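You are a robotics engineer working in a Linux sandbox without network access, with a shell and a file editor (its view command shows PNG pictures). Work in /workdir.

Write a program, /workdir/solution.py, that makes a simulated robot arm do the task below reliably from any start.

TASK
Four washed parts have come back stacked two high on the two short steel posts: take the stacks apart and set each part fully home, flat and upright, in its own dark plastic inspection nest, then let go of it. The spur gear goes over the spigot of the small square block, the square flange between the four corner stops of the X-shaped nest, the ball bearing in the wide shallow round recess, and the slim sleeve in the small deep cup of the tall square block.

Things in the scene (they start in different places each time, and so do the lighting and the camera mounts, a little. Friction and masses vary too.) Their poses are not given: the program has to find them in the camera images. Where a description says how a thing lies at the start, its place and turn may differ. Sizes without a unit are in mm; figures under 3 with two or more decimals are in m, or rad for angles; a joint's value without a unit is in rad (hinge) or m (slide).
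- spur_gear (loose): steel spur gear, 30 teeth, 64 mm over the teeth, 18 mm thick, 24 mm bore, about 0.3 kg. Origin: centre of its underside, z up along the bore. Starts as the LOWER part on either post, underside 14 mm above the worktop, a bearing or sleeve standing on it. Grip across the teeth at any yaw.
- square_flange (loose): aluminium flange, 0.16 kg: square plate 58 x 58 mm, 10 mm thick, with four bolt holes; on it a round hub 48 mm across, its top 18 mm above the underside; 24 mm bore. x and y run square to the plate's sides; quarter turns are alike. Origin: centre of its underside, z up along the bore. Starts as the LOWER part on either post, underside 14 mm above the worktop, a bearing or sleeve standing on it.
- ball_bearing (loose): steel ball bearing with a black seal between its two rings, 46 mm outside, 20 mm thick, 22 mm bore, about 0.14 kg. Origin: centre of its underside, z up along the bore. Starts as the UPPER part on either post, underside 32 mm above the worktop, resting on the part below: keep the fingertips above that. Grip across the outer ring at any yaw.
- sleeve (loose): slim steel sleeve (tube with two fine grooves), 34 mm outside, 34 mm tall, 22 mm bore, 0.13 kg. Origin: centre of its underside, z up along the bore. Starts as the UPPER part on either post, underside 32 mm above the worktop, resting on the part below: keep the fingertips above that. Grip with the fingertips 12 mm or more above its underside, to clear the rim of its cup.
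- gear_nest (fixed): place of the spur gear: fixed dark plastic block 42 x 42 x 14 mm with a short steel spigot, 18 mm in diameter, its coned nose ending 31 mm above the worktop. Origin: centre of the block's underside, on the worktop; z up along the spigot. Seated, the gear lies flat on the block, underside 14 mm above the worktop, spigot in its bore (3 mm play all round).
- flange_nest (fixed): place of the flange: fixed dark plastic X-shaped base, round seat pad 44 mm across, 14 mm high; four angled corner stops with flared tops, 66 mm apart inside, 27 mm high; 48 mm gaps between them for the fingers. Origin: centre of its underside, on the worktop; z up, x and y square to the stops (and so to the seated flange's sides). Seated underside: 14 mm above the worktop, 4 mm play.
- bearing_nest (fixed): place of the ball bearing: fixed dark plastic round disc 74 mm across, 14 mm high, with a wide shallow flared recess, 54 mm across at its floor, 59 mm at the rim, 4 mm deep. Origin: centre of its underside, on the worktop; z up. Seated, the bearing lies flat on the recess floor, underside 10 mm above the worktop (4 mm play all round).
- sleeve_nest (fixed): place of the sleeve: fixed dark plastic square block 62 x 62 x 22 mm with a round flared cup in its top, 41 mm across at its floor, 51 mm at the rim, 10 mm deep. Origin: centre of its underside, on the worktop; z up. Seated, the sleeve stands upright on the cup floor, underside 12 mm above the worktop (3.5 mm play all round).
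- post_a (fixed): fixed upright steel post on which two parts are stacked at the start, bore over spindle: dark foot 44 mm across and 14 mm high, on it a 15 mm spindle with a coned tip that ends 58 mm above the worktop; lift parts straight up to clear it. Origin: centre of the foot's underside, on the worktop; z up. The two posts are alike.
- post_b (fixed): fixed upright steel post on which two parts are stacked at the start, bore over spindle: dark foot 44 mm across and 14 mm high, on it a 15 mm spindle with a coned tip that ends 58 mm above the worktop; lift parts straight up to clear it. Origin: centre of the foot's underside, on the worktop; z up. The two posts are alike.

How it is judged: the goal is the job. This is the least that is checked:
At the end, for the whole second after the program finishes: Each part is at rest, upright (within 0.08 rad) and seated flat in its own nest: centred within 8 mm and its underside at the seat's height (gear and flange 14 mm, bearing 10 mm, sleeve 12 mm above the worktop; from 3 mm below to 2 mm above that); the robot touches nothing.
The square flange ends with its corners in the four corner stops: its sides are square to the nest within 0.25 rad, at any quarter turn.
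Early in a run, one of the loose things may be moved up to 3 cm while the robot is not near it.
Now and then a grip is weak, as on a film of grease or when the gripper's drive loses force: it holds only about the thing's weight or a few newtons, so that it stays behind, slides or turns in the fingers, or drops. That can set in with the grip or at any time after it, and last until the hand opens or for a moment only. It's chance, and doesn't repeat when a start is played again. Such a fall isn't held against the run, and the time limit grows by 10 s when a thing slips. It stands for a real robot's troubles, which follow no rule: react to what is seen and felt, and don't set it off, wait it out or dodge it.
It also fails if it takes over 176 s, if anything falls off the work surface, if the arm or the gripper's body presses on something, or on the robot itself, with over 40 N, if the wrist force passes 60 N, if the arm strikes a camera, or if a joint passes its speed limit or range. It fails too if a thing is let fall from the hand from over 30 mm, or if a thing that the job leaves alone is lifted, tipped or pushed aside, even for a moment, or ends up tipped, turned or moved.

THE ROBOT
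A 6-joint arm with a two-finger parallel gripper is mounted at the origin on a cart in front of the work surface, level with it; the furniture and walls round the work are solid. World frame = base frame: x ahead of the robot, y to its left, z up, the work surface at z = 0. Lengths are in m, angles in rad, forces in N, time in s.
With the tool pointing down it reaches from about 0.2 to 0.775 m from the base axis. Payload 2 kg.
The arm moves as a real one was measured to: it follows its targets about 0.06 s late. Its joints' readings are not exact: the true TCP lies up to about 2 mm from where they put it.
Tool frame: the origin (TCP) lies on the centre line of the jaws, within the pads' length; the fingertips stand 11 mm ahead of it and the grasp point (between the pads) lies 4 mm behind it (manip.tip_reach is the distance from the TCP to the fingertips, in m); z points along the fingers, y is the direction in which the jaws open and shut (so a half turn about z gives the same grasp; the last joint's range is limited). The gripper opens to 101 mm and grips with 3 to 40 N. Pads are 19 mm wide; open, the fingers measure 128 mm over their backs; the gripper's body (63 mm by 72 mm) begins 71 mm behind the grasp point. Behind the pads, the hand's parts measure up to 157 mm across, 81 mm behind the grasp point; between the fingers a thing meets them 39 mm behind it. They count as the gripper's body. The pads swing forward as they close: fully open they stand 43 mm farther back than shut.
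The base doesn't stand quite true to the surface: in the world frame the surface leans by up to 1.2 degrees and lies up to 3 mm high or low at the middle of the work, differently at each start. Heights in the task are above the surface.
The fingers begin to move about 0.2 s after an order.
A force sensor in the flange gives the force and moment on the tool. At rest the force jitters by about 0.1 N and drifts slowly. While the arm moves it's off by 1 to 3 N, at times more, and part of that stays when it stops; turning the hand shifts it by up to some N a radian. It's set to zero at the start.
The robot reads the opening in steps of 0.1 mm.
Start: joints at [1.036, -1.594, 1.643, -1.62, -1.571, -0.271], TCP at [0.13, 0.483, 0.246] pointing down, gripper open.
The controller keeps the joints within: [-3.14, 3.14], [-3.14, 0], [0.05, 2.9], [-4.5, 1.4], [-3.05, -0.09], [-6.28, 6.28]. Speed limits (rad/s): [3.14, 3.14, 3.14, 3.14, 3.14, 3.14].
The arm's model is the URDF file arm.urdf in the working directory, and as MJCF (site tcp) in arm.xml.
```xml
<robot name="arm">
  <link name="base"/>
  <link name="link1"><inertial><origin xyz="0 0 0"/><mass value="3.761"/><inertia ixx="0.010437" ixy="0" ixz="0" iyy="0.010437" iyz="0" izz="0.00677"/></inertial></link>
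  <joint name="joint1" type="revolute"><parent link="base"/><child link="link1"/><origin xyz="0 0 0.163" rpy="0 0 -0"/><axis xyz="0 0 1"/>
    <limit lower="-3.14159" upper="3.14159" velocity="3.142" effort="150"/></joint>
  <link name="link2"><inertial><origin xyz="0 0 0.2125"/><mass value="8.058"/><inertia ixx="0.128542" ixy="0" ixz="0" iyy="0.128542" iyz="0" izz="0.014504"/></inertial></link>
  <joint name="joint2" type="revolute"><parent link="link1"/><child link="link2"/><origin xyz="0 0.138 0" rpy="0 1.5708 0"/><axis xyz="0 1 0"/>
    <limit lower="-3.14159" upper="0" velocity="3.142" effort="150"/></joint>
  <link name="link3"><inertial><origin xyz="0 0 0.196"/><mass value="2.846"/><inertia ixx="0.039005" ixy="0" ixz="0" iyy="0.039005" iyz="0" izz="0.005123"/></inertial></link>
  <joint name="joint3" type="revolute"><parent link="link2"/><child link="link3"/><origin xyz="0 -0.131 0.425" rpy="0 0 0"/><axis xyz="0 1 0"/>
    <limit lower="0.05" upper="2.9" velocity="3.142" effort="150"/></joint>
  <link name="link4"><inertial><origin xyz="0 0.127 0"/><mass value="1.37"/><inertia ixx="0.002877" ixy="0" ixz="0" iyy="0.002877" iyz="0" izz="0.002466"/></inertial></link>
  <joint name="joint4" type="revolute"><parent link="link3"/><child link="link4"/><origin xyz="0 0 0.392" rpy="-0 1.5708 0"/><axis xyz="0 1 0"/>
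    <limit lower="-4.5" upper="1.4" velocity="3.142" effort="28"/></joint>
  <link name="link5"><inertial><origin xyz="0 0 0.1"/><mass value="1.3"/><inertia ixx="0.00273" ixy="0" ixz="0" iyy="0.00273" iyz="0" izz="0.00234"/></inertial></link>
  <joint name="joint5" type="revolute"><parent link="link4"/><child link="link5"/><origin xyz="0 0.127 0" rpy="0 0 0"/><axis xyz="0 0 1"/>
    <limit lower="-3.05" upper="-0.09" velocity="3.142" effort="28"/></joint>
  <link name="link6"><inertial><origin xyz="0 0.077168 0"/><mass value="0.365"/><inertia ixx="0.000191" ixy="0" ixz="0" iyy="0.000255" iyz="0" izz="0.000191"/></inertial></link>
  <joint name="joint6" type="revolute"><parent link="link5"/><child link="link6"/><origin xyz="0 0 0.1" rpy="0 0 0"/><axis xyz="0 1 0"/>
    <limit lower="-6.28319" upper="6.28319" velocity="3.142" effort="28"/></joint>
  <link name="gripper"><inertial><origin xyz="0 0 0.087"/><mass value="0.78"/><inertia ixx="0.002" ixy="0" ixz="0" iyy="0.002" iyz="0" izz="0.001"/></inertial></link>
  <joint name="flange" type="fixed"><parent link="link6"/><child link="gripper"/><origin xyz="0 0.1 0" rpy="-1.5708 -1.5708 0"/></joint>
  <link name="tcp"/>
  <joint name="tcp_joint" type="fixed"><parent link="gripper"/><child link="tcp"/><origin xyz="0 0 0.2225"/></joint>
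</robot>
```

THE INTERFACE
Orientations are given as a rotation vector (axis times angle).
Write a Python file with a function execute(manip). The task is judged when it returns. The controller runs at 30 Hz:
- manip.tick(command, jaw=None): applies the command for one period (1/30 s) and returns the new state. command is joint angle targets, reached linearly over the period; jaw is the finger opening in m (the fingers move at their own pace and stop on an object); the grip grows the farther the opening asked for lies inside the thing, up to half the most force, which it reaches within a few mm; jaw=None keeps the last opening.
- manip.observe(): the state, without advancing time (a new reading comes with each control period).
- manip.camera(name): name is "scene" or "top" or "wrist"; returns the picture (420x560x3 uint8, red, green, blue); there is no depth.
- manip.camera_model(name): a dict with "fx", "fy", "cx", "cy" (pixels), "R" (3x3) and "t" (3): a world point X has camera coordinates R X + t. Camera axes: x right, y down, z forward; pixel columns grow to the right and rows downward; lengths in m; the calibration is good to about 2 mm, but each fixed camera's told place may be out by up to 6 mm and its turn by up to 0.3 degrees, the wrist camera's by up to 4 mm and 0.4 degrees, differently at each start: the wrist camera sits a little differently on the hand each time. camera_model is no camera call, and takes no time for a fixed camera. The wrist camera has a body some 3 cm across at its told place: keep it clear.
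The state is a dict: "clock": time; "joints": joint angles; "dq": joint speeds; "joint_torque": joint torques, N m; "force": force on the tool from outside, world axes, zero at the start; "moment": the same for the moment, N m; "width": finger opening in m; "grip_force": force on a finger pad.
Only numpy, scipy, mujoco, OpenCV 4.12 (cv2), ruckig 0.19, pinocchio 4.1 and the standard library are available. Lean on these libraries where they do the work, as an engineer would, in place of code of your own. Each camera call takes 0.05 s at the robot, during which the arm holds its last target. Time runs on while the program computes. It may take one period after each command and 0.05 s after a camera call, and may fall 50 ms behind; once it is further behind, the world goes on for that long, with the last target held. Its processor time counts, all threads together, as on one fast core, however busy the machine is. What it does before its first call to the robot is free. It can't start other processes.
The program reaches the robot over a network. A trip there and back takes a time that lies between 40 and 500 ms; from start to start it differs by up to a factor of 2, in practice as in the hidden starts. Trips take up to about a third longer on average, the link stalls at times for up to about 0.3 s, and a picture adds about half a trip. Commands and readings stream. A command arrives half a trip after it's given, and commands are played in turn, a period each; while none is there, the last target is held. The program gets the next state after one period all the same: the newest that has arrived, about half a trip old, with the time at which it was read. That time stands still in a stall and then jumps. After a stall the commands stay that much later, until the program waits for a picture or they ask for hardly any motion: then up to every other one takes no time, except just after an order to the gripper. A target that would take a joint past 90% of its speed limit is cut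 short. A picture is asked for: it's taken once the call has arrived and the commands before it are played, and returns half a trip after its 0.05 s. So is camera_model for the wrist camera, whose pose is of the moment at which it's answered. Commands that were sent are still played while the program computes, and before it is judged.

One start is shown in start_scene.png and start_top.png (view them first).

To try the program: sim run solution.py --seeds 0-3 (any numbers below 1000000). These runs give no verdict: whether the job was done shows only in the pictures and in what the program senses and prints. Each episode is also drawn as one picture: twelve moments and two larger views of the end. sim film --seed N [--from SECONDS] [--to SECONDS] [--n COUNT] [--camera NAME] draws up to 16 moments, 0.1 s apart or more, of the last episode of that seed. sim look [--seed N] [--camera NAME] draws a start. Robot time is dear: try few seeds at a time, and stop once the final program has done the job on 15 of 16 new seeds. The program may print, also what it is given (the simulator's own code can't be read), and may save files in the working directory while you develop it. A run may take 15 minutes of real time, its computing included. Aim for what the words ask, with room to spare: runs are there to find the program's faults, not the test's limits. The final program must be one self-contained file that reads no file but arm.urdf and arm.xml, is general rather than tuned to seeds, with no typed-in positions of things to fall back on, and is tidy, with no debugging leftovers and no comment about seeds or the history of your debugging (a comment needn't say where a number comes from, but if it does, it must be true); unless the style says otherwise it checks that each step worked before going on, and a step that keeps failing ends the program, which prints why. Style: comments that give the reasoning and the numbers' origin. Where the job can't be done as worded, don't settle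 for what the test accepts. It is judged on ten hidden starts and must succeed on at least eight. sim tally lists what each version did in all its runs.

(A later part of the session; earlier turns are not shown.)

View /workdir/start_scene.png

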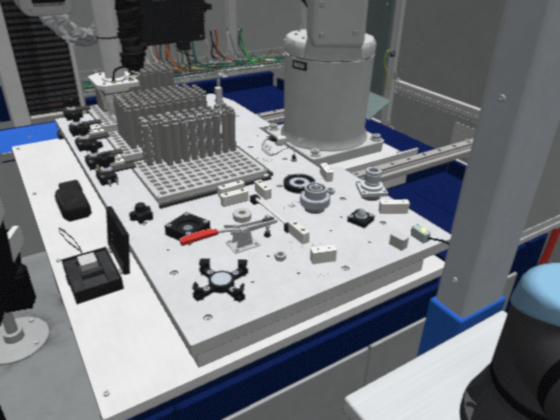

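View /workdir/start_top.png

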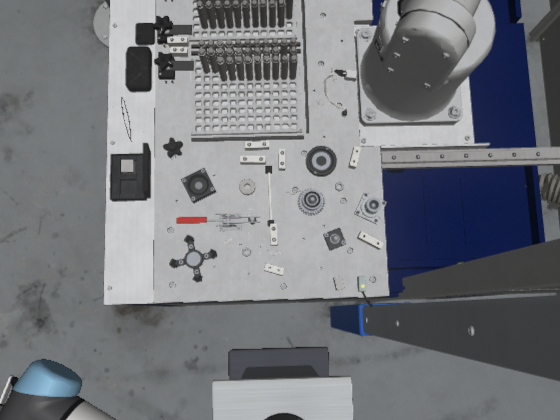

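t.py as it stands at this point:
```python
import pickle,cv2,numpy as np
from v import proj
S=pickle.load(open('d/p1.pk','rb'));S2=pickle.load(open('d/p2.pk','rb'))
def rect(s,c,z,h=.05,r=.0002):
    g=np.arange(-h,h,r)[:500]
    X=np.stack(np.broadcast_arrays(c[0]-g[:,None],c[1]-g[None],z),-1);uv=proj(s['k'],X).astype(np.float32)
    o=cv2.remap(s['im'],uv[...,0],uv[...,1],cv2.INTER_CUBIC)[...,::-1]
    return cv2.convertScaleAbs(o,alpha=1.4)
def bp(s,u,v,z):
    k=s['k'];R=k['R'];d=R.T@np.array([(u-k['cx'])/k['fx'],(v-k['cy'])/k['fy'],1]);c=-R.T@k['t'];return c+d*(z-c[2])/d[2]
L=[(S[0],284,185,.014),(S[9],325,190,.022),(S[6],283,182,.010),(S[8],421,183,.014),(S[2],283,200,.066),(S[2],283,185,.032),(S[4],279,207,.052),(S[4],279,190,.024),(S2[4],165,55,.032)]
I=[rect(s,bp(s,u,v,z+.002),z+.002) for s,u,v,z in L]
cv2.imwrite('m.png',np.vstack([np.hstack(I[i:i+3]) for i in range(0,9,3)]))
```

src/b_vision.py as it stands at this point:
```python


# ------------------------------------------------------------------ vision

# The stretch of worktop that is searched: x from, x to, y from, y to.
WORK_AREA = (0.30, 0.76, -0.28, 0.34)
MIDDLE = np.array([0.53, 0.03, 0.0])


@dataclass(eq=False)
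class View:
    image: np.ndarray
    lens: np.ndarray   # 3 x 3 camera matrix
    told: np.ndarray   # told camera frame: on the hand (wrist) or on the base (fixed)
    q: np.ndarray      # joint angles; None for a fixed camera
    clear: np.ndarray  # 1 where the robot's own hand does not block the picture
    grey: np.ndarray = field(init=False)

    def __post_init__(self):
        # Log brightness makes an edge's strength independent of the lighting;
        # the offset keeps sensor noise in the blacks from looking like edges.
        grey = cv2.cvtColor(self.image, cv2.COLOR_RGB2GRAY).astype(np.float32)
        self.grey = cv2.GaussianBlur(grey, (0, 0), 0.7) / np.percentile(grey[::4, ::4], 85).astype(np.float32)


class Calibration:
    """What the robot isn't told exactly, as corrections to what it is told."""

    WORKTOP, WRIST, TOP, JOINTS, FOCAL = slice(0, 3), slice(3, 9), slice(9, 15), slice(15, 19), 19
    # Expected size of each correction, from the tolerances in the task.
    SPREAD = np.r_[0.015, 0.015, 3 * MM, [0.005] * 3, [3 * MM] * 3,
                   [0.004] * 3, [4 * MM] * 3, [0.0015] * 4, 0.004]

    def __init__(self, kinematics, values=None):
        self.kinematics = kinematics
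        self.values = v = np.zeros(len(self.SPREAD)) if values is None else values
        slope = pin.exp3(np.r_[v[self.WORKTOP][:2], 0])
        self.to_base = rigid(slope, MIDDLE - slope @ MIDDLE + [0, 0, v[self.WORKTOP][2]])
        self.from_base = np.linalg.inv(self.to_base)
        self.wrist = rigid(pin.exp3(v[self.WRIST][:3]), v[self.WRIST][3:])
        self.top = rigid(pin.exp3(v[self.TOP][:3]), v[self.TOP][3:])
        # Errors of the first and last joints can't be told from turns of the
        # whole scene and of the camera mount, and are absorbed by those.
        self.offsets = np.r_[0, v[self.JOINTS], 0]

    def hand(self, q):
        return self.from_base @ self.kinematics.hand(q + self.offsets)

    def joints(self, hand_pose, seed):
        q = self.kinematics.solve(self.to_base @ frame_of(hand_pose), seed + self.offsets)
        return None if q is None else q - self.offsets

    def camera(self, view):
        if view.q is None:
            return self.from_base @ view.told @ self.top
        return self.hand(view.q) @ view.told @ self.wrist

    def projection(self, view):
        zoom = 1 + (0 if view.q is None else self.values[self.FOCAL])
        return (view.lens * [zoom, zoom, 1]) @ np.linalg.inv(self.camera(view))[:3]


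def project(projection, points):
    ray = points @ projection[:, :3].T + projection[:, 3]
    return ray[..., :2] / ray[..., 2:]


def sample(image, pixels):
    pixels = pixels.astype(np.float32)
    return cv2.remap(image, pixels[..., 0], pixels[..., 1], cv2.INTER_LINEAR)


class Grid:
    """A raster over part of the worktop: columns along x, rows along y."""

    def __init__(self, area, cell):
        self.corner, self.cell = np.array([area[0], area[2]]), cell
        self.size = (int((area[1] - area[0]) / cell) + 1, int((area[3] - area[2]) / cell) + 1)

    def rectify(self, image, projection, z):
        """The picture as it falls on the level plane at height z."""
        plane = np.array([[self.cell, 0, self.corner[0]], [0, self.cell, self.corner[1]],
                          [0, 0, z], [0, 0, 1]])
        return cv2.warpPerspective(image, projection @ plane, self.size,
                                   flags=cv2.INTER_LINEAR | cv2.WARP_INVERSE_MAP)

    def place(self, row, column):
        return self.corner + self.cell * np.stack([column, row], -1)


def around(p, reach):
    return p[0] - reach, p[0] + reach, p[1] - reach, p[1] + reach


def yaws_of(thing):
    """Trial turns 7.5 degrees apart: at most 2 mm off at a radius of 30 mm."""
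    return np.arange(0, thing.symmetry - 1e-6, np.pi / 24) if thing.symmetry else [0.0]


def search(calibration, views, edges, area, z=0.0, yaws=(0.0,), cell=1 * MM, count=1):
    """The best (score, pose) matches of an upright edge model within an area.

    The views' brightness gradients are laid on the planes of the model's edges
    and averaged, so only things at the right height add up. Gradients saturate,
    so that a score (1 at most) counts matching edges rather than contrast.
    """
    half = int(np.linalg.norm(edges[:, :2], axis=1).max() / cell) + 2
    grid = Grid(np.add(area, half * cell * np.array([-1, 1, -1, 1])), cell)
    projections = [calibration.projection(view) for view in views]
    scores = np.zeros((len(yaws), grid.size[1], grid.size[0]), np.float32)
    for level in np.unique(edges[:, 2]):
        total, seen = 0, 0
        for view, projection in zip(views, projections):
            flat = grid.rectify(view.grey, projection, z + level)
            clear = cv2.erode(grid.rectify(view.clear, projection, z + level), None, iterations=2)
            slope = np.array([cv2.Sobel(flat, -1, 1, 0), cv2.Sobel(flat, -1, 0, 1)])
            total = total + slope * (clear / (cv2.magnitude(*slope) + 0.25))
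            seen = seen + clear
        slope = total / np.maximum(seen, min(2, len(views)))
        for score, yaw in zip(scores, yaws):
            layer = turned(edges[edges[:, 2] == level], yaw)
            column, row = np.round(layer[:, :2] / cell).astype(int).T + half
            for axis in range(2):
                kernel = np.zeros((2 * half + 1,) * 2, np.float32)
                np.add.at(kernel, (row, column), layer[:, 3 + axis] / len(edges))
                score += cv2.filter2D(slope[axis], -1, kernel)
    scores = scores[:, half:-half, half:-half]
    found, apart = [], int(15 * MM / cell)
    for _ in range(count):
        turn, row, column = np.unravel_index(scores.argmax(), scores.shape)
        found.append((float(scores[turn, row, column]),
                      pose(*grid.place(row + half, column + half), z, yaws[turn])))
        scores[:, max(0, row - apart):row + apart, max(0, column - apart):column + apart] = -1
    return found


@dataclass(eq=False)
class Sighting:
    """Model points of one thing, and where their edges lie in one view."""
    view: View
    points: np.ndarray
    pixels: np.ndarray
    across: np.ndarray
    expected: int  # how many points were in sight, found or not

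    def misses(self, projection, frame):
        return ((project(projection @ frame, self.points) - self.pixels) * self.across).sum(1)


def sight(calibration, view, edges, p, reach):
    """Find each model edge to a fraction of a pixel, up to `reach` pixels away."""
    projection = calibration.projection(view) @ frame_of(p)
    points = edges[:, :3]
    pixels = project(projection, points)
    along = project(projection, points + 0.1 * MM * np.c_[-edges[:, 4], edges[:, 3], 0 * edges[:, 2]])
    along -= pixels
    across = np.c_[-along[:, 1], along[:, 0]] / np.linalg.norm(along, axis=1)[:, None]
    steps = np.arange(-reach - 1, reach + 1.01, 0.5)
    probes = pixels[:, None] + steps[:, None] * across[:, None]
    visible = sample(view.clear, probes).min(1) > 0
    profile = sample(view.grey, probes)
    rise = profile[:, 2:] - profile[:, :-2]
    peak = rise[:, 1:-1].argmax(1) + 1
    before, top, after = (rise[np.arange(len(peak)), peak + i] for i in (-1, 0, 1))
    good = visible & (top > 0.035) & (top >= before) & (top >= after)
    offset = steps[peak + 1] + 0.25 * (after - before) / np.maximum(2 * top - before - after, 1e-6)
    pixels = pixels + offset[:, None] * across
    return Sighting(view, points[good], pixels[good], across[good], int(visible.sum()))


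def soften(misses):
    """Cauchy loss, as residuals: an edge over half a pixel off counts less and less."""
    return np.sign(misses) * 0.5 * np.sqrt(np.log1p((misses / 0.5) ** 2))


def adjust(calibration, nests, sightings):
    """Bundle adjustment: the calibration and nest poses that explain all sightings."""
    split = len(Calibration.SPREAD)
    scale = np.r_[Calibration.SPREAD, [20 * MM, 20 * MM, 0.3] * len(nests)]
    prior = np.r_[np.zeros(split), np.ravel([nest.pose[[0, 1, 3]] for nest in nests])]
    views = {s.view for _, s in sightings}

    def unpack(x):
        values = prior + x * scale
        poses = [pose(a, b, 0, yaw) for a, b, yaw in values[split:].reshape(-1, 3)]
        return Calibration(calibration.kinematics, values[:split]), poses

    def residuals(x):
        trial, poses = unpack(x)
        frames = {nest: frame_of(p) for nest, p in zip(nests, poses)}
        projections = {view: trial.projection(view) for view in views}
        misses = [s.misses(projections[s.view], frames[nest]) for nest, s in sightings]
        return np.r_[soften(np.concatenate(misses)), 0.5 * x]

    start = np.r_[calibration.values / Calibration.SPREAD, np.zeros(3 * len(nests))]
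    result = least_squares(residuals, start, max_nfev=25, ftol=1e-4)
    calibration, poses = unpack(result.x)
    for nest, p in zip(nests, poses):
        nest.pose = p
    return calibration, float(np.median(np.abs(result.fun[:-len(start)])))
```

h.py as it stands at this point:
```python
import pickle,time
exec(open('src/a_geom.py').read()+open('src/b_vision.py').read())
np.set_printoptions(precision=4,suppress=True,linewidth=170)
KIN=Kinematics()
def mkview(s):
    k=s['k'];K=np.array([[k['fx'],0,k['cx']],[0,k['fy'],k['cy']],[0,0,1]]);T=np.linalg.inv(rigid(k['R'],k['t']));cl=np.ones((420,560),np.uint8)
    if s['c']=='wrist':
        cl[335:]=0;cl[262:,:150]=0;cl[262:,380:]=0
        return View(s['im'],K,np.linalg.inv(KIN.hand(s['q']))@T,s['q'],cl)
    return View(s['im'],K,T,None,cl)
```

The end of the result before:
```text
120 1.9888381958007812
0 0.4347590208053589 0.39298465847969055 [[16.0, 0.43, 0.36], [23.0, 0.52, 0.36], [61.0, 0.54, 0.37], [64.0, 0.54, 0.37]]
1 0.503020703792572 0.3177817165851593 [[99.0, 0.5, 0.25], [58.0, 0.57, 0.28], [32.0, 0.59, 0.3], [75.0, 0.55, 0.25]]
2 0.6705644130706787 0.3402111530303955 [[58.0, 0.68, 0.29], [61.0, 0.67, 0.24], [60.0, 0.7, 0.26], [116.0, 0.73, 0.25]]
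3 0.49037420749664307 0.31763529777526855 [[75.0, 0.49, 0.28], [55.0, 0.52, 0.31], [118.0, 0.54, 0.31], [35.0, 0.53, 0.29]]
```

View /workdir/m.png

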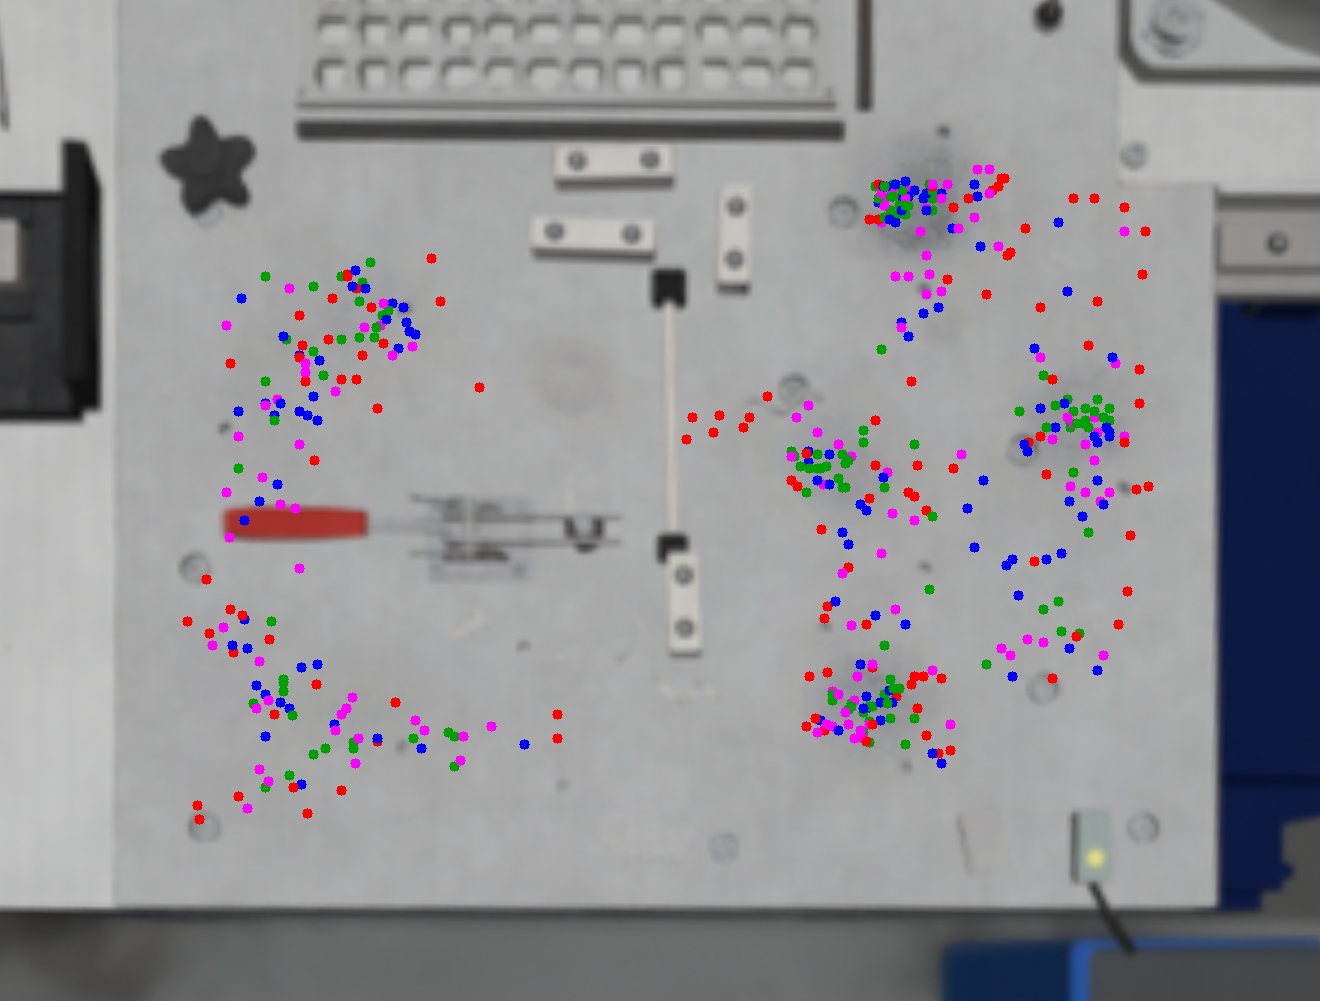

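```bash
cd /workdir; cat > src/c_robot.py <<'E'


# ------------------------------------------------------------------- robot

OPEN = 101 * MM

# The cell's tall furniture as keep-out columns (x from, x to, y from, y to): the
# door post, triangulated from the two fixed cameras, and the foot plate of the
# neighbouring robot, read off the top camera's picture.
KEEP_OUT = np.array([[0.238, 0.305, -0.33, -0.200], [0.745, 1.00, -0.46, -0.205]])
KEEP_OUT_MARGIN = 10 * MM


def tip_depth(width):
    """How far the fingertips stand beyond the TCP at a given opening.

    11 mm when shut. They swing on links of 55 mm, 3.2 mm off centre: that gives
    the task's 43 mm, and agrees with wrist pictures of the openings in between.
    """
    link, offset = 55 * MM, 3.2 * MM
    return 11 * MM - link + np.sqrt(link ** 2 - (width / 2 + offset) ** 2)


def finger_points(width, spread=0.0):
    """Points on the fingers in the hand frame, indexed [side, slice, point].

    Sizes are scaled from wrist pictures: slim for 30 mm, then wide knuckles.
    `spread` adds the room that each finger needs to open further.
    """
    rise = np.array([0, 6, 12, 20, 28, 36, 45, 55, 70])
    outer = width / 2 + spread + np.interp(rise, [0, 25, 50], [14, 15, 28]) * MM
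    inner = width / 2 * np.interp(rise, [30, 55], [1, 0])
    half = np.interp(rise, [28, 50], [9.5, 18]) * MM
    one = np.array([[(x, y, z * MM - tip_depth(width))
                     for x in np.linspace(-h, h, 3) for y in np.linspace(a, b, 4)]
                    for z, a, b, h in zip(rise, inner, outer, half)])
    return np.array([one, one * [1, -1, 1]])


def progress(speed, acceleration):
    """A jerk-limited run from 0 to 1, one value per control period."""
    wish, curve = ruckig.InputParameter(1), ruckig.Trajectory(1)
    wish.current_position, wish.target_position = [0.0], [1.0]
    wish.max_velocity, wish.max_acceleration = [speed], [acceleration]
    wish.max_jerk = [acceleration / 0.12]
    ruckig.Ruckig(1).calculate(wish, curve)
    ticks = int(curve.duration / PERIOD) + 1
    return np.array([curve.at_time(t)[0][0] for t in np.linspace(0, curve.duration, ticks + 1)[1:]])


class Robot:
    """Moves the hand between poses in the worktop frame, and takes pictures."""

    def __init__(self, manip):
        self.manip = manip
        self.kinematics = Kinematics()
        self.calibration = Calibration(self.kinematics)
        self.state = manip.observe()
        self.target = np.array(self.state["joints"])
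        self.jaw = OPEN
        self.wrist_lens, camera = self.told_camera("wrist")
        self.mount = np.linalg.inv(self.kinematics.hand(self.target)) @ camera

    def told_camera(self, name):
        model = self.manip.camera_model(name)
        lens = np.array([[model["fx"], 0, model["cx"]], [0, model["fy"], model["cy"]], [0, 0, 1]])
        return lens, np.linalg.inv(rigid(model["R"], model["t"]))

    @property
    def pose(self):
        return pose_of(self.calibration.hand(self.target))

    def tick(self):
        self.state = self.manip.tick(self.target, self.jaw)
        return self.state

    def settle(self):
        """Wait until the readings, which come late, show the arm at rest on its target."""
        for _ in range(45):
            state = self.tick()
            if np.abs(state["joints"] - self.target).max() < 3e-4 and np.abs(state["dq"]).max() < 0.01:
                return

    def steady_force(self):
        self.settle()
        return np.mean([self.tick()["force"] for _ in range(4)], axis=0)

    def set_jaw(self, width):
        """Move the fingers, and wait until they get there or stop on something."""
        self.jaw, widths = width, []
        for _ in range(75):
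            widths.append(self.tick()["width"])
            arrived = abs(widths[-1] - width) < 0.7 * MM
            stopped = len(widths) > 6 and np.ptp(widths[-6:]) < 0.25 * MM
            if arrived or (stopped and width < widths[-1] and self.state["grip_force"] > 12):
                return

    def top_view(self):
        image = self.manip.camera("top")
        return View(image, *self.told_camera("top"), None, np.ones(image.shape[:2], np.uint8))

    def wrist_view(self):
        self.settle()
        image = self.manip.camera("wrist")
        state = self.tick()
        projection = self.wrist_lens @ np.linalg.inv(self.mount @ self.calibration.wrist)[:3]
        clear = np.ones(image.shape[:2], np.uint8)
        fingers = project(projection, finger_points(state["width"])).astype(np.int32)
        for finger in fingers:
            for piece in zip(finger, finger[1:]):
                cv2.fillConvexPoly(clear, cv2.convexHull(np.vstack(piece)), 0)
        clear[fingers[:, -1, :, 1].min():] = 0  # the gripper's body fills the rest
        return View(image, self.wrist_lens, self.mount, np.array(state["joints"]),
                    cv2.erode(clear, None, iterations=4))

    def furniture_gap(self, q):
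        centres, radii = self.kinematics.spheres(q)
        xy = moved(self.calibration.from_base, centres)[:, None, :2]
        outside = np.maximum(0, np.maximum(KEEP_OUT[:, ::2] - xy, xy - KEEP_OUT[:, 1::2]))
        return (np.linalg.norm(outside, axis=2) - radii[:, None]).min()

    def can_reach(self, p):
        """Whether the hand can stand there, with 3 mm to spare for the moves round it."""
        heading = np.arctan2(p[1], p[0]) - 0.25  # the wrist stands to the left of the arm
        q = self.calibration.joints(p, np.array([heading, -1.3, 1.8, -2.1, -1.57, wrap(heading - p[3])]))
        return q is not None and self.furniture_gap(q) > KEEP_OUT_MARGIN + 3 * MM

    def path(self, goal, speed):
        """Joint targets to the goal: straight if that keeps clear of the furniture,
        else bowed to the left (away from it), or turning the other way round."""
        start = self.pose
        margin = min(KEEP_OUT_MARGIN, self.furniture_gap(self.target) - 1 * MM)
        short = wrap(goal[3] - start[3])
        ways = [(short, 0.0)]
        if min(start[2], goal[2]) > 70 * MM:  # detours only above everything on the worktop
            ways = [(turn, bow) for bow in (0, 0.02, 0.05, 0.1, 0.2)
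                    for turn in (short, short - np.copysign(2 * np.pi, short))]
            ways.sort(key=lambda way: abs(way[0]) + 10 * way[1])
        for turn, bow in ways:
            change = goal - start
            change[3] = turn
            length, angle = np.linalg.norm(change[:3]) + np.pi * bow + 1e-5, np.linalg.norm(change[3:])
            # 1.8 rad/s of turning leaves the last joint room for the base's swing.
            shares = progress(1 / np.hypot(length / speed, angle / 1.8), 1 / np.hypot(length / 1.2, angle / 6))
            q, targets = self.target, []
            for share in shares:
                q = self.calibration.joints(start + share * change + pose(0, bow * np.sin(np.pi * share), 0), q)
                if q is None or self.furniture_gap(q) < margin:
                    break
                targets.append(q)
            else:
                return targets
        raise StepFailed(f"the arm has no clear way to {np.round(goal, 3)}")

    def move(self, goal, speed=0.4):
        for self.target in self.path(goal, speed):
            self.tick()


# Hand poses (x, y, yaw, pitch; degrees) from which every spot of the worktop is
# seen from several sides. The turns reveal the camera mount's sideways error,
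# the pitches its height error; the pitches also keep the arm off the door post.
SURVEY = [(0.42, 0.22, 90, 0), (0.58, 0.22, 90, 0), (0.53, 0.09, 90, -15), (0.55, -0.04, 90, 0),
          (0.50, -0.03, 0, 0), (0.48, 0.18, 0, 0), (0.62, 0.18, 0, 0), (0.64, -0.08, 0, 0),
          (0.62, -0.20, -90, -18), (0.48, -0.17, -90, -25), (0.55, -0.04, -90, 0), (0.52, 0.17, -90, 0),
          (0.42, 0.18, 180, 0), (0.57, 0.20, 180, -15), (0.60, -0.08, 180, 0), (0.43, -0.08, -150, -15)]


def survey(robot):
    views = []
    for x, y, yaw, pitch in SURVEY:
        robot.move(pose(x, y, 0.12, np.radians(yaw), np.radians(pitch)))
        views.append(robot.wrist_view())
    return views
E
cat src/a_geom.py src/b_vision.py src/c_robot.py > p3.py; cat >> p3.py <<'E'
def execute(m):
    import pickle
    r=Robot(m);t=r.top_view();r.move(pose(.38,.24,.2,1.57));V=[t]+survey(r)
    name='d/sv_%d.pk'%(t.told[0,3]*1e5);print(name,r.state['clock'])
    pickle.dump([(v.image,v.lens,v.told,v.q,v.clear) for v in V],open(name,'wb'))
E
sim run p3.py --seeds 15-17; sim run p3.py --seeds 19
```

```text
seed 15: ran (27.44 s)
  peaks (forces smoothed over 0.04 s; joint_speed as a share of its limit): {'wrist_N': 4.47, 'joint_speed': 0.56}
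  printed:
    d/sv_29672.pk 25.9583
seed 16: ran (27.77 s)
  peaks (forces smoothed over 0.04 s; joint_speed as a share of its limit): {'wrist_N': 5.39, 'joint_speed': 0.56}
  printed:
    d/sv_29818.pk 26.3417
seed 17: ran (30.93 s)
  peaks (forces smoothed over 0.04 s; joint_speed as a share of its limit): {'wrist_N': 2.84, 'joint_speed': 0.56}
  printed:
    d/sv_31249.pk 29.2917
seed 15 drawn, picture: /workdir/pics/film_7_15.png
seed 16 drawn, picture: /workdir/pics/film_7_16.png
seed 17 drawn, picture: /workdir/pics/film_7_17.png
3 run
seed 19: ran (30.84 s)
  peaks (forces smoothed over 0.04 s; joint_speed as a share of its limit): {'wrist_N': 3.05, 'joint_speed': 0.56}
  printed:
    d/sv_28725.pk 29.3333
seed 19 drawn, picture: /workdir/pics/film_8_19.png
1 run
```

```bash
cd /workdir; cat >> src/a_geom.py <<'E'


@dataclass(eq=False)
class Part:
    name: str
    nest: Nest
    marks: np.ndarray
    outline: np.ndarray
    symmetry: float
    width: float   # between the pads
    height: float
    band: tuple    # the pads' lowest point and the gripped face's top, above the underside
    entry: float   # how far above the seat the nest's rim, stops or spigot end
    start: float   # height of the underside in the stack
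    pose: np.ndarray = None


def make_parts(nests):
    """In the order of work: the two upper parts, then the two lower ones.

    The bands keep the fingertips 3 to 4 mm above the rims of the bearing's and
    sleeve's nests; the flange's plate overhangs its seat, so they may pass below it.
    """
    gear_nest, flange_nest, bearing_nest, sleeve_nest = nests
    none = np.zeros((0, 5))
    return [
        Part("ball bearing", bearing_nest,
             np.vstack([ring(11, 20, DARK), ring(14, 20, BRIGHT), ring(19, 20, DARK)]), none,
             0, 46 * MM, 20 * MM, (7 * MM, 20 * MM), 4 * MM, 32 * MM),
        Part("sleeve", sleeve_nest, np.vstack([ring(11, 34, DARK), ring(16, 34, BRIGHT)]), none,
             0, 34 * MM, 34 * MM, (14 * MM, 34 * MM), 10 * MM, 32 * MM),
        Part("spur gear", gear_nest,
             np.vstack([ring(12, 18, DARK), ring(23.3, 18, BRIGHT), ring(24.7, 18, DARK)]), ring(27.5, 18, BRIGHT),
             0, 64 * MM, 18 * MM, (3 * MM, 18 * MM), 17 * MM, 14 * MM),
        Part("square flange", flange_nest,
             np.vstack([ring(12, 18, DARK), repeated(4, ring(4, 10, DARK, (22, 22)))]),
             np.vstack([ring(23.5, 18, BRIGHT), repeated(4, line((28.5, 24), (28.5, -24), 10)[::2])]),
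             np.pi / 2, 58 * MM, 18 * MM, (-2 * MM, 10 * MM), 13 * MM, 14 * MM)]
E
cat > src/b2.py <<'E'


def all_edges(thing):
    return np.vstack([thing.marks, thing.outline])


def views_of(calibration, views, p):
    """The views that have a place in plain sight, from no flatter than 45 degrees."""
    chosen = []
    for view in views:
        ray = calibration.camera(view)[:3, 3] - p[:3]
        rim = project(calibration.projection(view), p[:3] + ring(20, 15, DARK)[:, :3])
        if np.linalg.norm(ray[:2]) < ray[2] and sample(view.clear, rim[None]).mean() > 0.8:
            chosen.append(view)
    return chosen


def find_nests(calibration, top, views, nests):
    """Sets the nests' poses and returns the calibration that they give."""
    sightings = []
    for nest in nests:
        # The top camera is coarse (2.3 mm a pixel), so it only makes proposals
        # and the wrist views vote on them. These aren't calibrated yet, and
        # may disagree by 20 mm, so each is matched by itself.
        proposals = search(calibration, [top], all_edges(nest), WORK_AREA, 0, yaws_of(nest), 2 * MM, 4)
        votes = []
        for score, p in proposals:
            if score > 0.7 * proposals[0][0]:
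                yaws = [yaw for yaw in yaws_of(nest) if abs(wrap(yaw - p[3], np.pi / 2)) < 0.15]
                matches = [(view, *search(calibration, [view], all_edges(nest), around(p, 25 * MM), 0, yaws)[0])
                           for view in views_of(calibration, views, p)]
                votes.append([(top, score, p)] + [match for match in matches if match[1] > 0.4])
        matches = max(votes, key=lambda vote: sum(match[1] ** 2 for match in vote))
        if len(matches) < 3:
            raise StepFailed(f"the {nest.name} was not found")
        nest.pose = max(matches[1:], key=lambda match: match[1])[2].copy()
        for view, _, p in matches:
            if nest.symmetry:
                p[3] = nest.pose[3] + wrap(p[3] - nest.pose[3], nest.symmetry)
            sightings.append((nest, sight(calibration, view, nest.marks, p, 2.5)))
    calibration, _ = adjust(calibration, nests, sightings, 5.0)
    for reach in (2.0, 1.0):
        sightings = [(nest, sight(calibration, view, nest.marks, nest.pose, reach))
                     for nest in nests for view in views_of(calibration, [top] + views, nest.pose)]
        calibration, miss = adjust(calibration, nests, sightings, 0.5)
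    if miss > 0.3:
        raise StepFailed(f"the cameras could not be calibrated (edges {miss:.2f} pixels off)")
    return calibration
E
python3 - <<'E'
s=open('src/b_vision.py').read()
s=s.replace('''def soften(misses):
    """Cauchy loss, as residuals: an edge over half a pixel off counts less and less."""
    return np.sign(misses) * 0.5 * np.sqrt(np.log1p((misses / 0.5) ** 2))''','''def soften(misses, tolerance):
    """Cauchy loss, as residuals: an edge beyond the tolerance counts less and less."""
    return np.sign(misses) * tolerance * np.sqrt(np.log1p((misses / tolerance) ** 2))''')
s=s.replace("def adjust(calibration, nests, sightings):","def adjust(calibration, nests, sightings, tolerance):").replace("soften(np.concatenate(misses))","soften(np.concatenate(misses), tolerance)")
open('src/b_vision.py','w').write(s)
s=open('h.py').read().replace("open('src/b_vision.py').read()","open('src/b_vision.py').read()+open('src/b2.py').read()+open('src/c_robot.py').read()")
open('h.py','w').write(s)
E
cat > t_cal.py <<'E'
from h import *
import glob
out=[]
def sets():
    for f in sorted(glob.glob('d/sv_*.pk')): yield f,[View(*a) for a in pickle.load(open(f,'rb'))]
for f,V in sets():
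    N=make_nests();t=time.process_time();C=find_nests(Calibration(KIN),V[0],V[1:],N);print(f,time.process_time()-t,(C.values*1e3).round(1))
    print(' mount',(V[1].told@C.wrist)[:3,3],V[1].lens[[0,0,1],[0,2,2]])
    for n in N:
        o=[]
        for v in views_of(C,V[1:],n.pose):
            s=sight(C,v,n.marks,n.pose,1.5);m=s.misses(C.projection(v),frame_of(n.pose));o.append(np.linalg.norm(np.linalg.lstsq(s.across,m,rcond=None)[0]))
        print('  ',n.name,n.pose[[0,1,3]],np.round(o,2))
    P=make_parts(N)
    for p in P:
        t=time.process_time();r=search(C,V[1:],all_edges(p),WORK_AREA,p.start,yaws_of(p),count=2);print('  ',p.name,[(round(a,2),b[[0,1,3]]) for a,b in r],round(time.process_time()-t,2));p.pose=r[0][1]
    out.append((f,C.values,[n.pose for n in N],[p.pose for p in P]))
pickle.dump(out,open('d/cal.pk','wb'))
E
OMP_NUM_THREADS=1 python3 t_cal.py
```

```text
Traceback (most recent call last):
  File "/workdir/t_cal.py", line 7, in <module>
    N=make_nests();t=time.process_time();C=find_nests(Calibration(KIN),V[0],V[1:],N);print(f,time.process_time()-t,(C.values*1e3).round(1))
                                           ~~~~~~~~~~^^^^^^^^^^^^^^^^^^^^^^^^^^^^^^^
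  File "<string>", line 437, in find_nests
h.StepFailed: the cameras could not be calibrated (edges 0.31 pixels off)
```

```bash
cd /workdir; sed -i 's/if miss > 0.3:/if miss > 0.4:/' src/b2.py; OMP_NUM_THREADS=1 python3 t_cal.py
cat > t_dim.py <<'E'
from h import *
# free the dimensions of every ring
D=pickle.load(open('d/cal.pk','rb'));VV={f:[View(*a) for a in pickle.load(open(f,'rb'))] for f,*_ in D}
def fit(kind,i,r,z,pol,c=0,rep=1):
    out=[]
    mk=lambda r_,z_,c_:repeated(rep,(lambda e:np.c_[(e[:,:2]*r_/r+c_*MM),e[:,2:]])(ring(r,z_,pol)))
    for f,cv,NP,PP in D:
        C=Calibration(KIN,cv);p=(NP if kind=='n' else PP)[i]
        S=[sight(C,v,mk(r,z,c),p,1.5) for v in views_of(C,VV[f][1:],p)];base=mk(r,z,c)[:,:3]
        idx=[cKDTree(base).query(s.points)[1] for s in S]
        def res(x):
            e=mk(*x[:3])[:,:3];pp=p+pose(x[3]*MM,x[4]*MM,0,x[5]*.03)
            return np.r_[np.concatenate([((project(C.projection(s.view)@frame_of(pp),e[j])-s.pixels)*s.across).sum(1) for s,j in zip(S,idx)]),(x[2]-c)*(.01 if c else 100),x[5]*.01]
        o=least_squares(res,[r,z,c,0,0,0],loss='cauchy',f_scale=.4);out.append(np.r_[o.x[:5],np.median(abs(o.fun)),sum(len(s.points) for s in S)/sum(s.expected for s in S)])
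    print(kind,i,r,z,c,np.mean(out,0).round(2),np.std(out,0).round(2)[:5])
import sys
exec(open('dims.txt').read())
E
cat > dims.txt <<'E'
fit('n',0,11.3,14.3,-1);fit('n',0,4.8,14.3,-1,15.5,2);fit('n',0,2,14.3,1,15.5,2);fit('n',1,16,14,-1);fit('n',1,4.8,8,-1,20.5,4);fit('n',1,2,8,1,20.5,4);fit('n',2,12,10,1);fit('n',2,22,10,-1);fit('n',3,9,12,-1);fit('n',3,4.4,22,-1,24.5,4);fit('n',3,2,22,1,24.5,4)
fit('p',0,11,20,1);fit('p',0,14,20,-1);fit('p',0,19,20,1);fit('p',0,22,20,-1);fit('p',1,11,34,1);fit('p',1,16,34,-1);fit('p',2,23.3,18,-1);fit('p',2,24.7,18,1);fit('p',2,27.5,18,-1);fit('p',3,4,10,1,22,4)
E
python3 t_dim.py
```

```text
d/sv_28725.pk 2.2060317670000003 [  8.1 -11.4   0.9   0.3   4.3  -1.9   1.8  -0.9   1.   -3.    3.1   4.4   4.7  -0.6   0.8   0.7  -0.9   2.6  -0.8   0.5]
 mount [ 0.086  -0.0071  0.1613] [372.4064 284.4762 210.999 ]
   gear nest [ 0.4287 -0.1061  3.0642] [0.08 0.39 0.5 ]
   flange nest [ 0.5365 -0.0519  0.1385] [0.08 0.42 0.16 0.36 0.38]
   bearing nest [ 0.6816 -0.103   0.0054] [0.75 0.44 0.1 ]
   sleeve nest [ 0.5302  0.2045 -0.0505] [0.47 0.48 0.38 0.32 0.34 0.33 0.55 0.31]
   ball bearing [(0.83, array([ 0.57 , -0.176,  0.   ])), (0.19, array([0.406, 0.145, 0.   ]))] 0.12
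   sleeve [(0.45, array([0.406, 0.146, 0.   ])), (0.22, array([ 0.694, -0.099,  0.   ]))] 0.11
   spur gear [(0.23, array([0.405, 0.146, 0.   ])), (0.08, array([ 0.669, -0.103,  0.   ]))] 0.12
   square flange [(0.15, array([ 0.669 , -0.099 ,  0.3927])), (0.14, array([0.682, 0.055, 0.   ]))] 0.84
Traceback (most recent call last):
  File "/workdir/t_cal.py", line 7, in <module>
    N=make_nests();t=time.process_time();C=find_nests(Calibration(KIN),V[0],V[1:],N);print(f,time.process_time()-t,(C.values*1e3).round(1))
                                           ~~~~~~~~~~^^^^^^^^^^^^^^^^^^^^^^^^^^^^^^^
  File "<string>", line 425, in find_nests
h.StepFailed: the sleeve nest was not found
Traceback (most recent call last):
  File "/workdir/t_dim.py", line 3, in <module>
    D=pickle.load(open('d/cal.pk','rb'));VV={f:[View(*a) for a in pickle.load(open(f,'rb'))] for f,*_ in D}
                  ~~~~^^^^^^^^^^^^^^^^^
FileNotFoundError: [Errno 2] No such file or directory: 'd/cal.pk'
```

```bash
cd /workdir; cat > t.py <<'E'
from h import *
V=[View(*a) for a in pickle.load(open('d/sv_29672.pk','rb'))];C=Calibration(KIN)
I=[]
for v in V[1:]:
    i=v.image[...,::-1].copy();i[...,1][v.clear==0]+=50;I.append(cv2.resize(i,None,fx=.75,fy=.75,interpolation=cv2.INTER_AREA))
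cv2.imwrite('m.png',np.vstack([np.hstack(I[i:i+4]) for i in range(0,16,4)]))
for n in make_nests():
    pr=search(C,V[:1],all_edges(n),WORK_AREA,0,yaws_of(n),2*MM,3);print(pr);p=pr[0][1]
    for v in views_of(C,V[1:],p):print('  ',V.index(v),search(C,[v],all_edges(n),around(p,.025),0,yaws_of(n)))
E
python3 t.py
```

View /workdir/m.png

```text
[(0.5816826820373535, array([ 0.48  , -0.058 ,  0.    ,  0.3927,  0.    ,  0.    ])), (0.3811354339122772, array([0.704 , 0.048 , 0.    , 1.8326, 0.    , 0.    ])), (0.3386330306529999, array([0.616 , 0.17  , 0.    , 1.8326, 0.    , 0.    ]))]
   4 [(0.5339112281799316, array([ 0.476 , -0.062 ,  0.    ,  0.3927,  0.    ,  0.    ]))]
   5 [(0.6121301651000977, array([ 0.481 , -0.057 ,  0.    ,  0.3927,  0.    ,  0.    ]))]
   11 [(0.6715889573097229, array([ 0.486 , -0.062 ,  0.    ,  0.3927,  0.    ,  0.    ]))]
   16 [(0.6518509984016418, array([ 0.483 , -0.066 ,  0.    ,  0.3927,  0.    ,  0.    ]))]
[(0.598953366279602, array([0.616 , 0.17  , 0.    , 0.5236, 0.    , 0.    ])), (0.24316824972629547, array([0.736 , 0.156 , 0.    , 1.1781, 0.    , 0.    ])), (0.22802779078483582, array([0.736 , 0.114 , 0.    , 1.1781, 0.    , 0.    ]))]
   1 [(0.31735315918922424, array([0.613 , 0.164 , 0.    , 0.5236, 0.    , 0.    ]))]
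   2 [(0.36929550766944885, array([0.611 , 0.164 , 0.    , 0.5236, 0.    , 0.    ]))]
   3 [(0.41370245814323425, array([0.611 , 0.163 , 0.    , 0.5236, 0.    , 0.    ]))]
   7 [(0.41679495573043823, array([0.616 , 0.171 , 0.    , 0.5236, 0.    , 0.    ]))]
   12 [(0.35644420981407166, array([0.622 , 0.166 , 0.    , 0.5236, 0.    , 0.    ]))]
   14 [(0.3816371262073517, array([0.618 , 0.161 , 0.    , 0.5236, 0.    , 0.    ]))]
[(0.8081197738647461, array([ 0.674, -0.174,  0.   ,  0.   ,  0.   ,  0.   ])), (0.25892770290374756, array([ 0.654, -0.278,  0.   ,  0.   ,  0.   ,  0.   ])), (0.23637941479682922, array([0.58, 0.15, 0.  , 0.  , 0.  , 0.  ]))]
   8 [(0.8090488314628601, array([ 0.675, -0.172,  0.   ,  0.   ,  0.   ,  0.   ]))]
   9 [(0.8158271908760071, array([ 0.679, -0.178,  0.   ,  0.   ,  0.   ,  0.   ]))]
   10 [(0.4427453875541687, array([ 0.678, -0.176,  0.   ,  0.   ,  0.   ,  0.   ]))]
[(0.6123262643814087, array([0.436 , 0.18  , 0.    , 0.5236, 0.    , 0.    ])), (0.3145398199558258, array([ 0.74 , -0.046,  0.   ,  0.   ,  0.   ,  0.   ])), (0.29221197962760925, array([0.74, 0.08, 0.  , 0.  , 0.  , 0.  ]))]
   1 [(0.3388134837150574, array([0.433 , 0.174 , 0.    , 0.5236, 0.    , 0.    ]))]
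   2 [(0.37066036462783813, array([0.428 , 0.174 , 0.    , 0.5236, 0.    , 0.    ]))]
   3 [(0.3201349675655365, array([0.434 , 0.173 , 0.    , 0.5236, 0.    , 0.    ]))]
   5 [(0.26422929763793945, array([0.433 , 0.184 , 0.    , 0.5236, 0.    , 0.    ]))]
   6 [(0.30320537090301514, array([0.435 , 0.18  , 0.    , 0.5236, 0.    , 0.    ]))]
   12 [(0.4610307812690735, array([0.44  , 0.179 , 0.    , 0.5236, 0.    , 0.    ]))]
   13 [(0.33384567499160767, array([0.438 , 0.173 , 0.    , 0.5236, 0.    , 0.    ]))]
   14 [(0.3239825367927551, array([0.441 , 0.174 , 0.    , 0.5236, 0.    , 0.    ]))]
```

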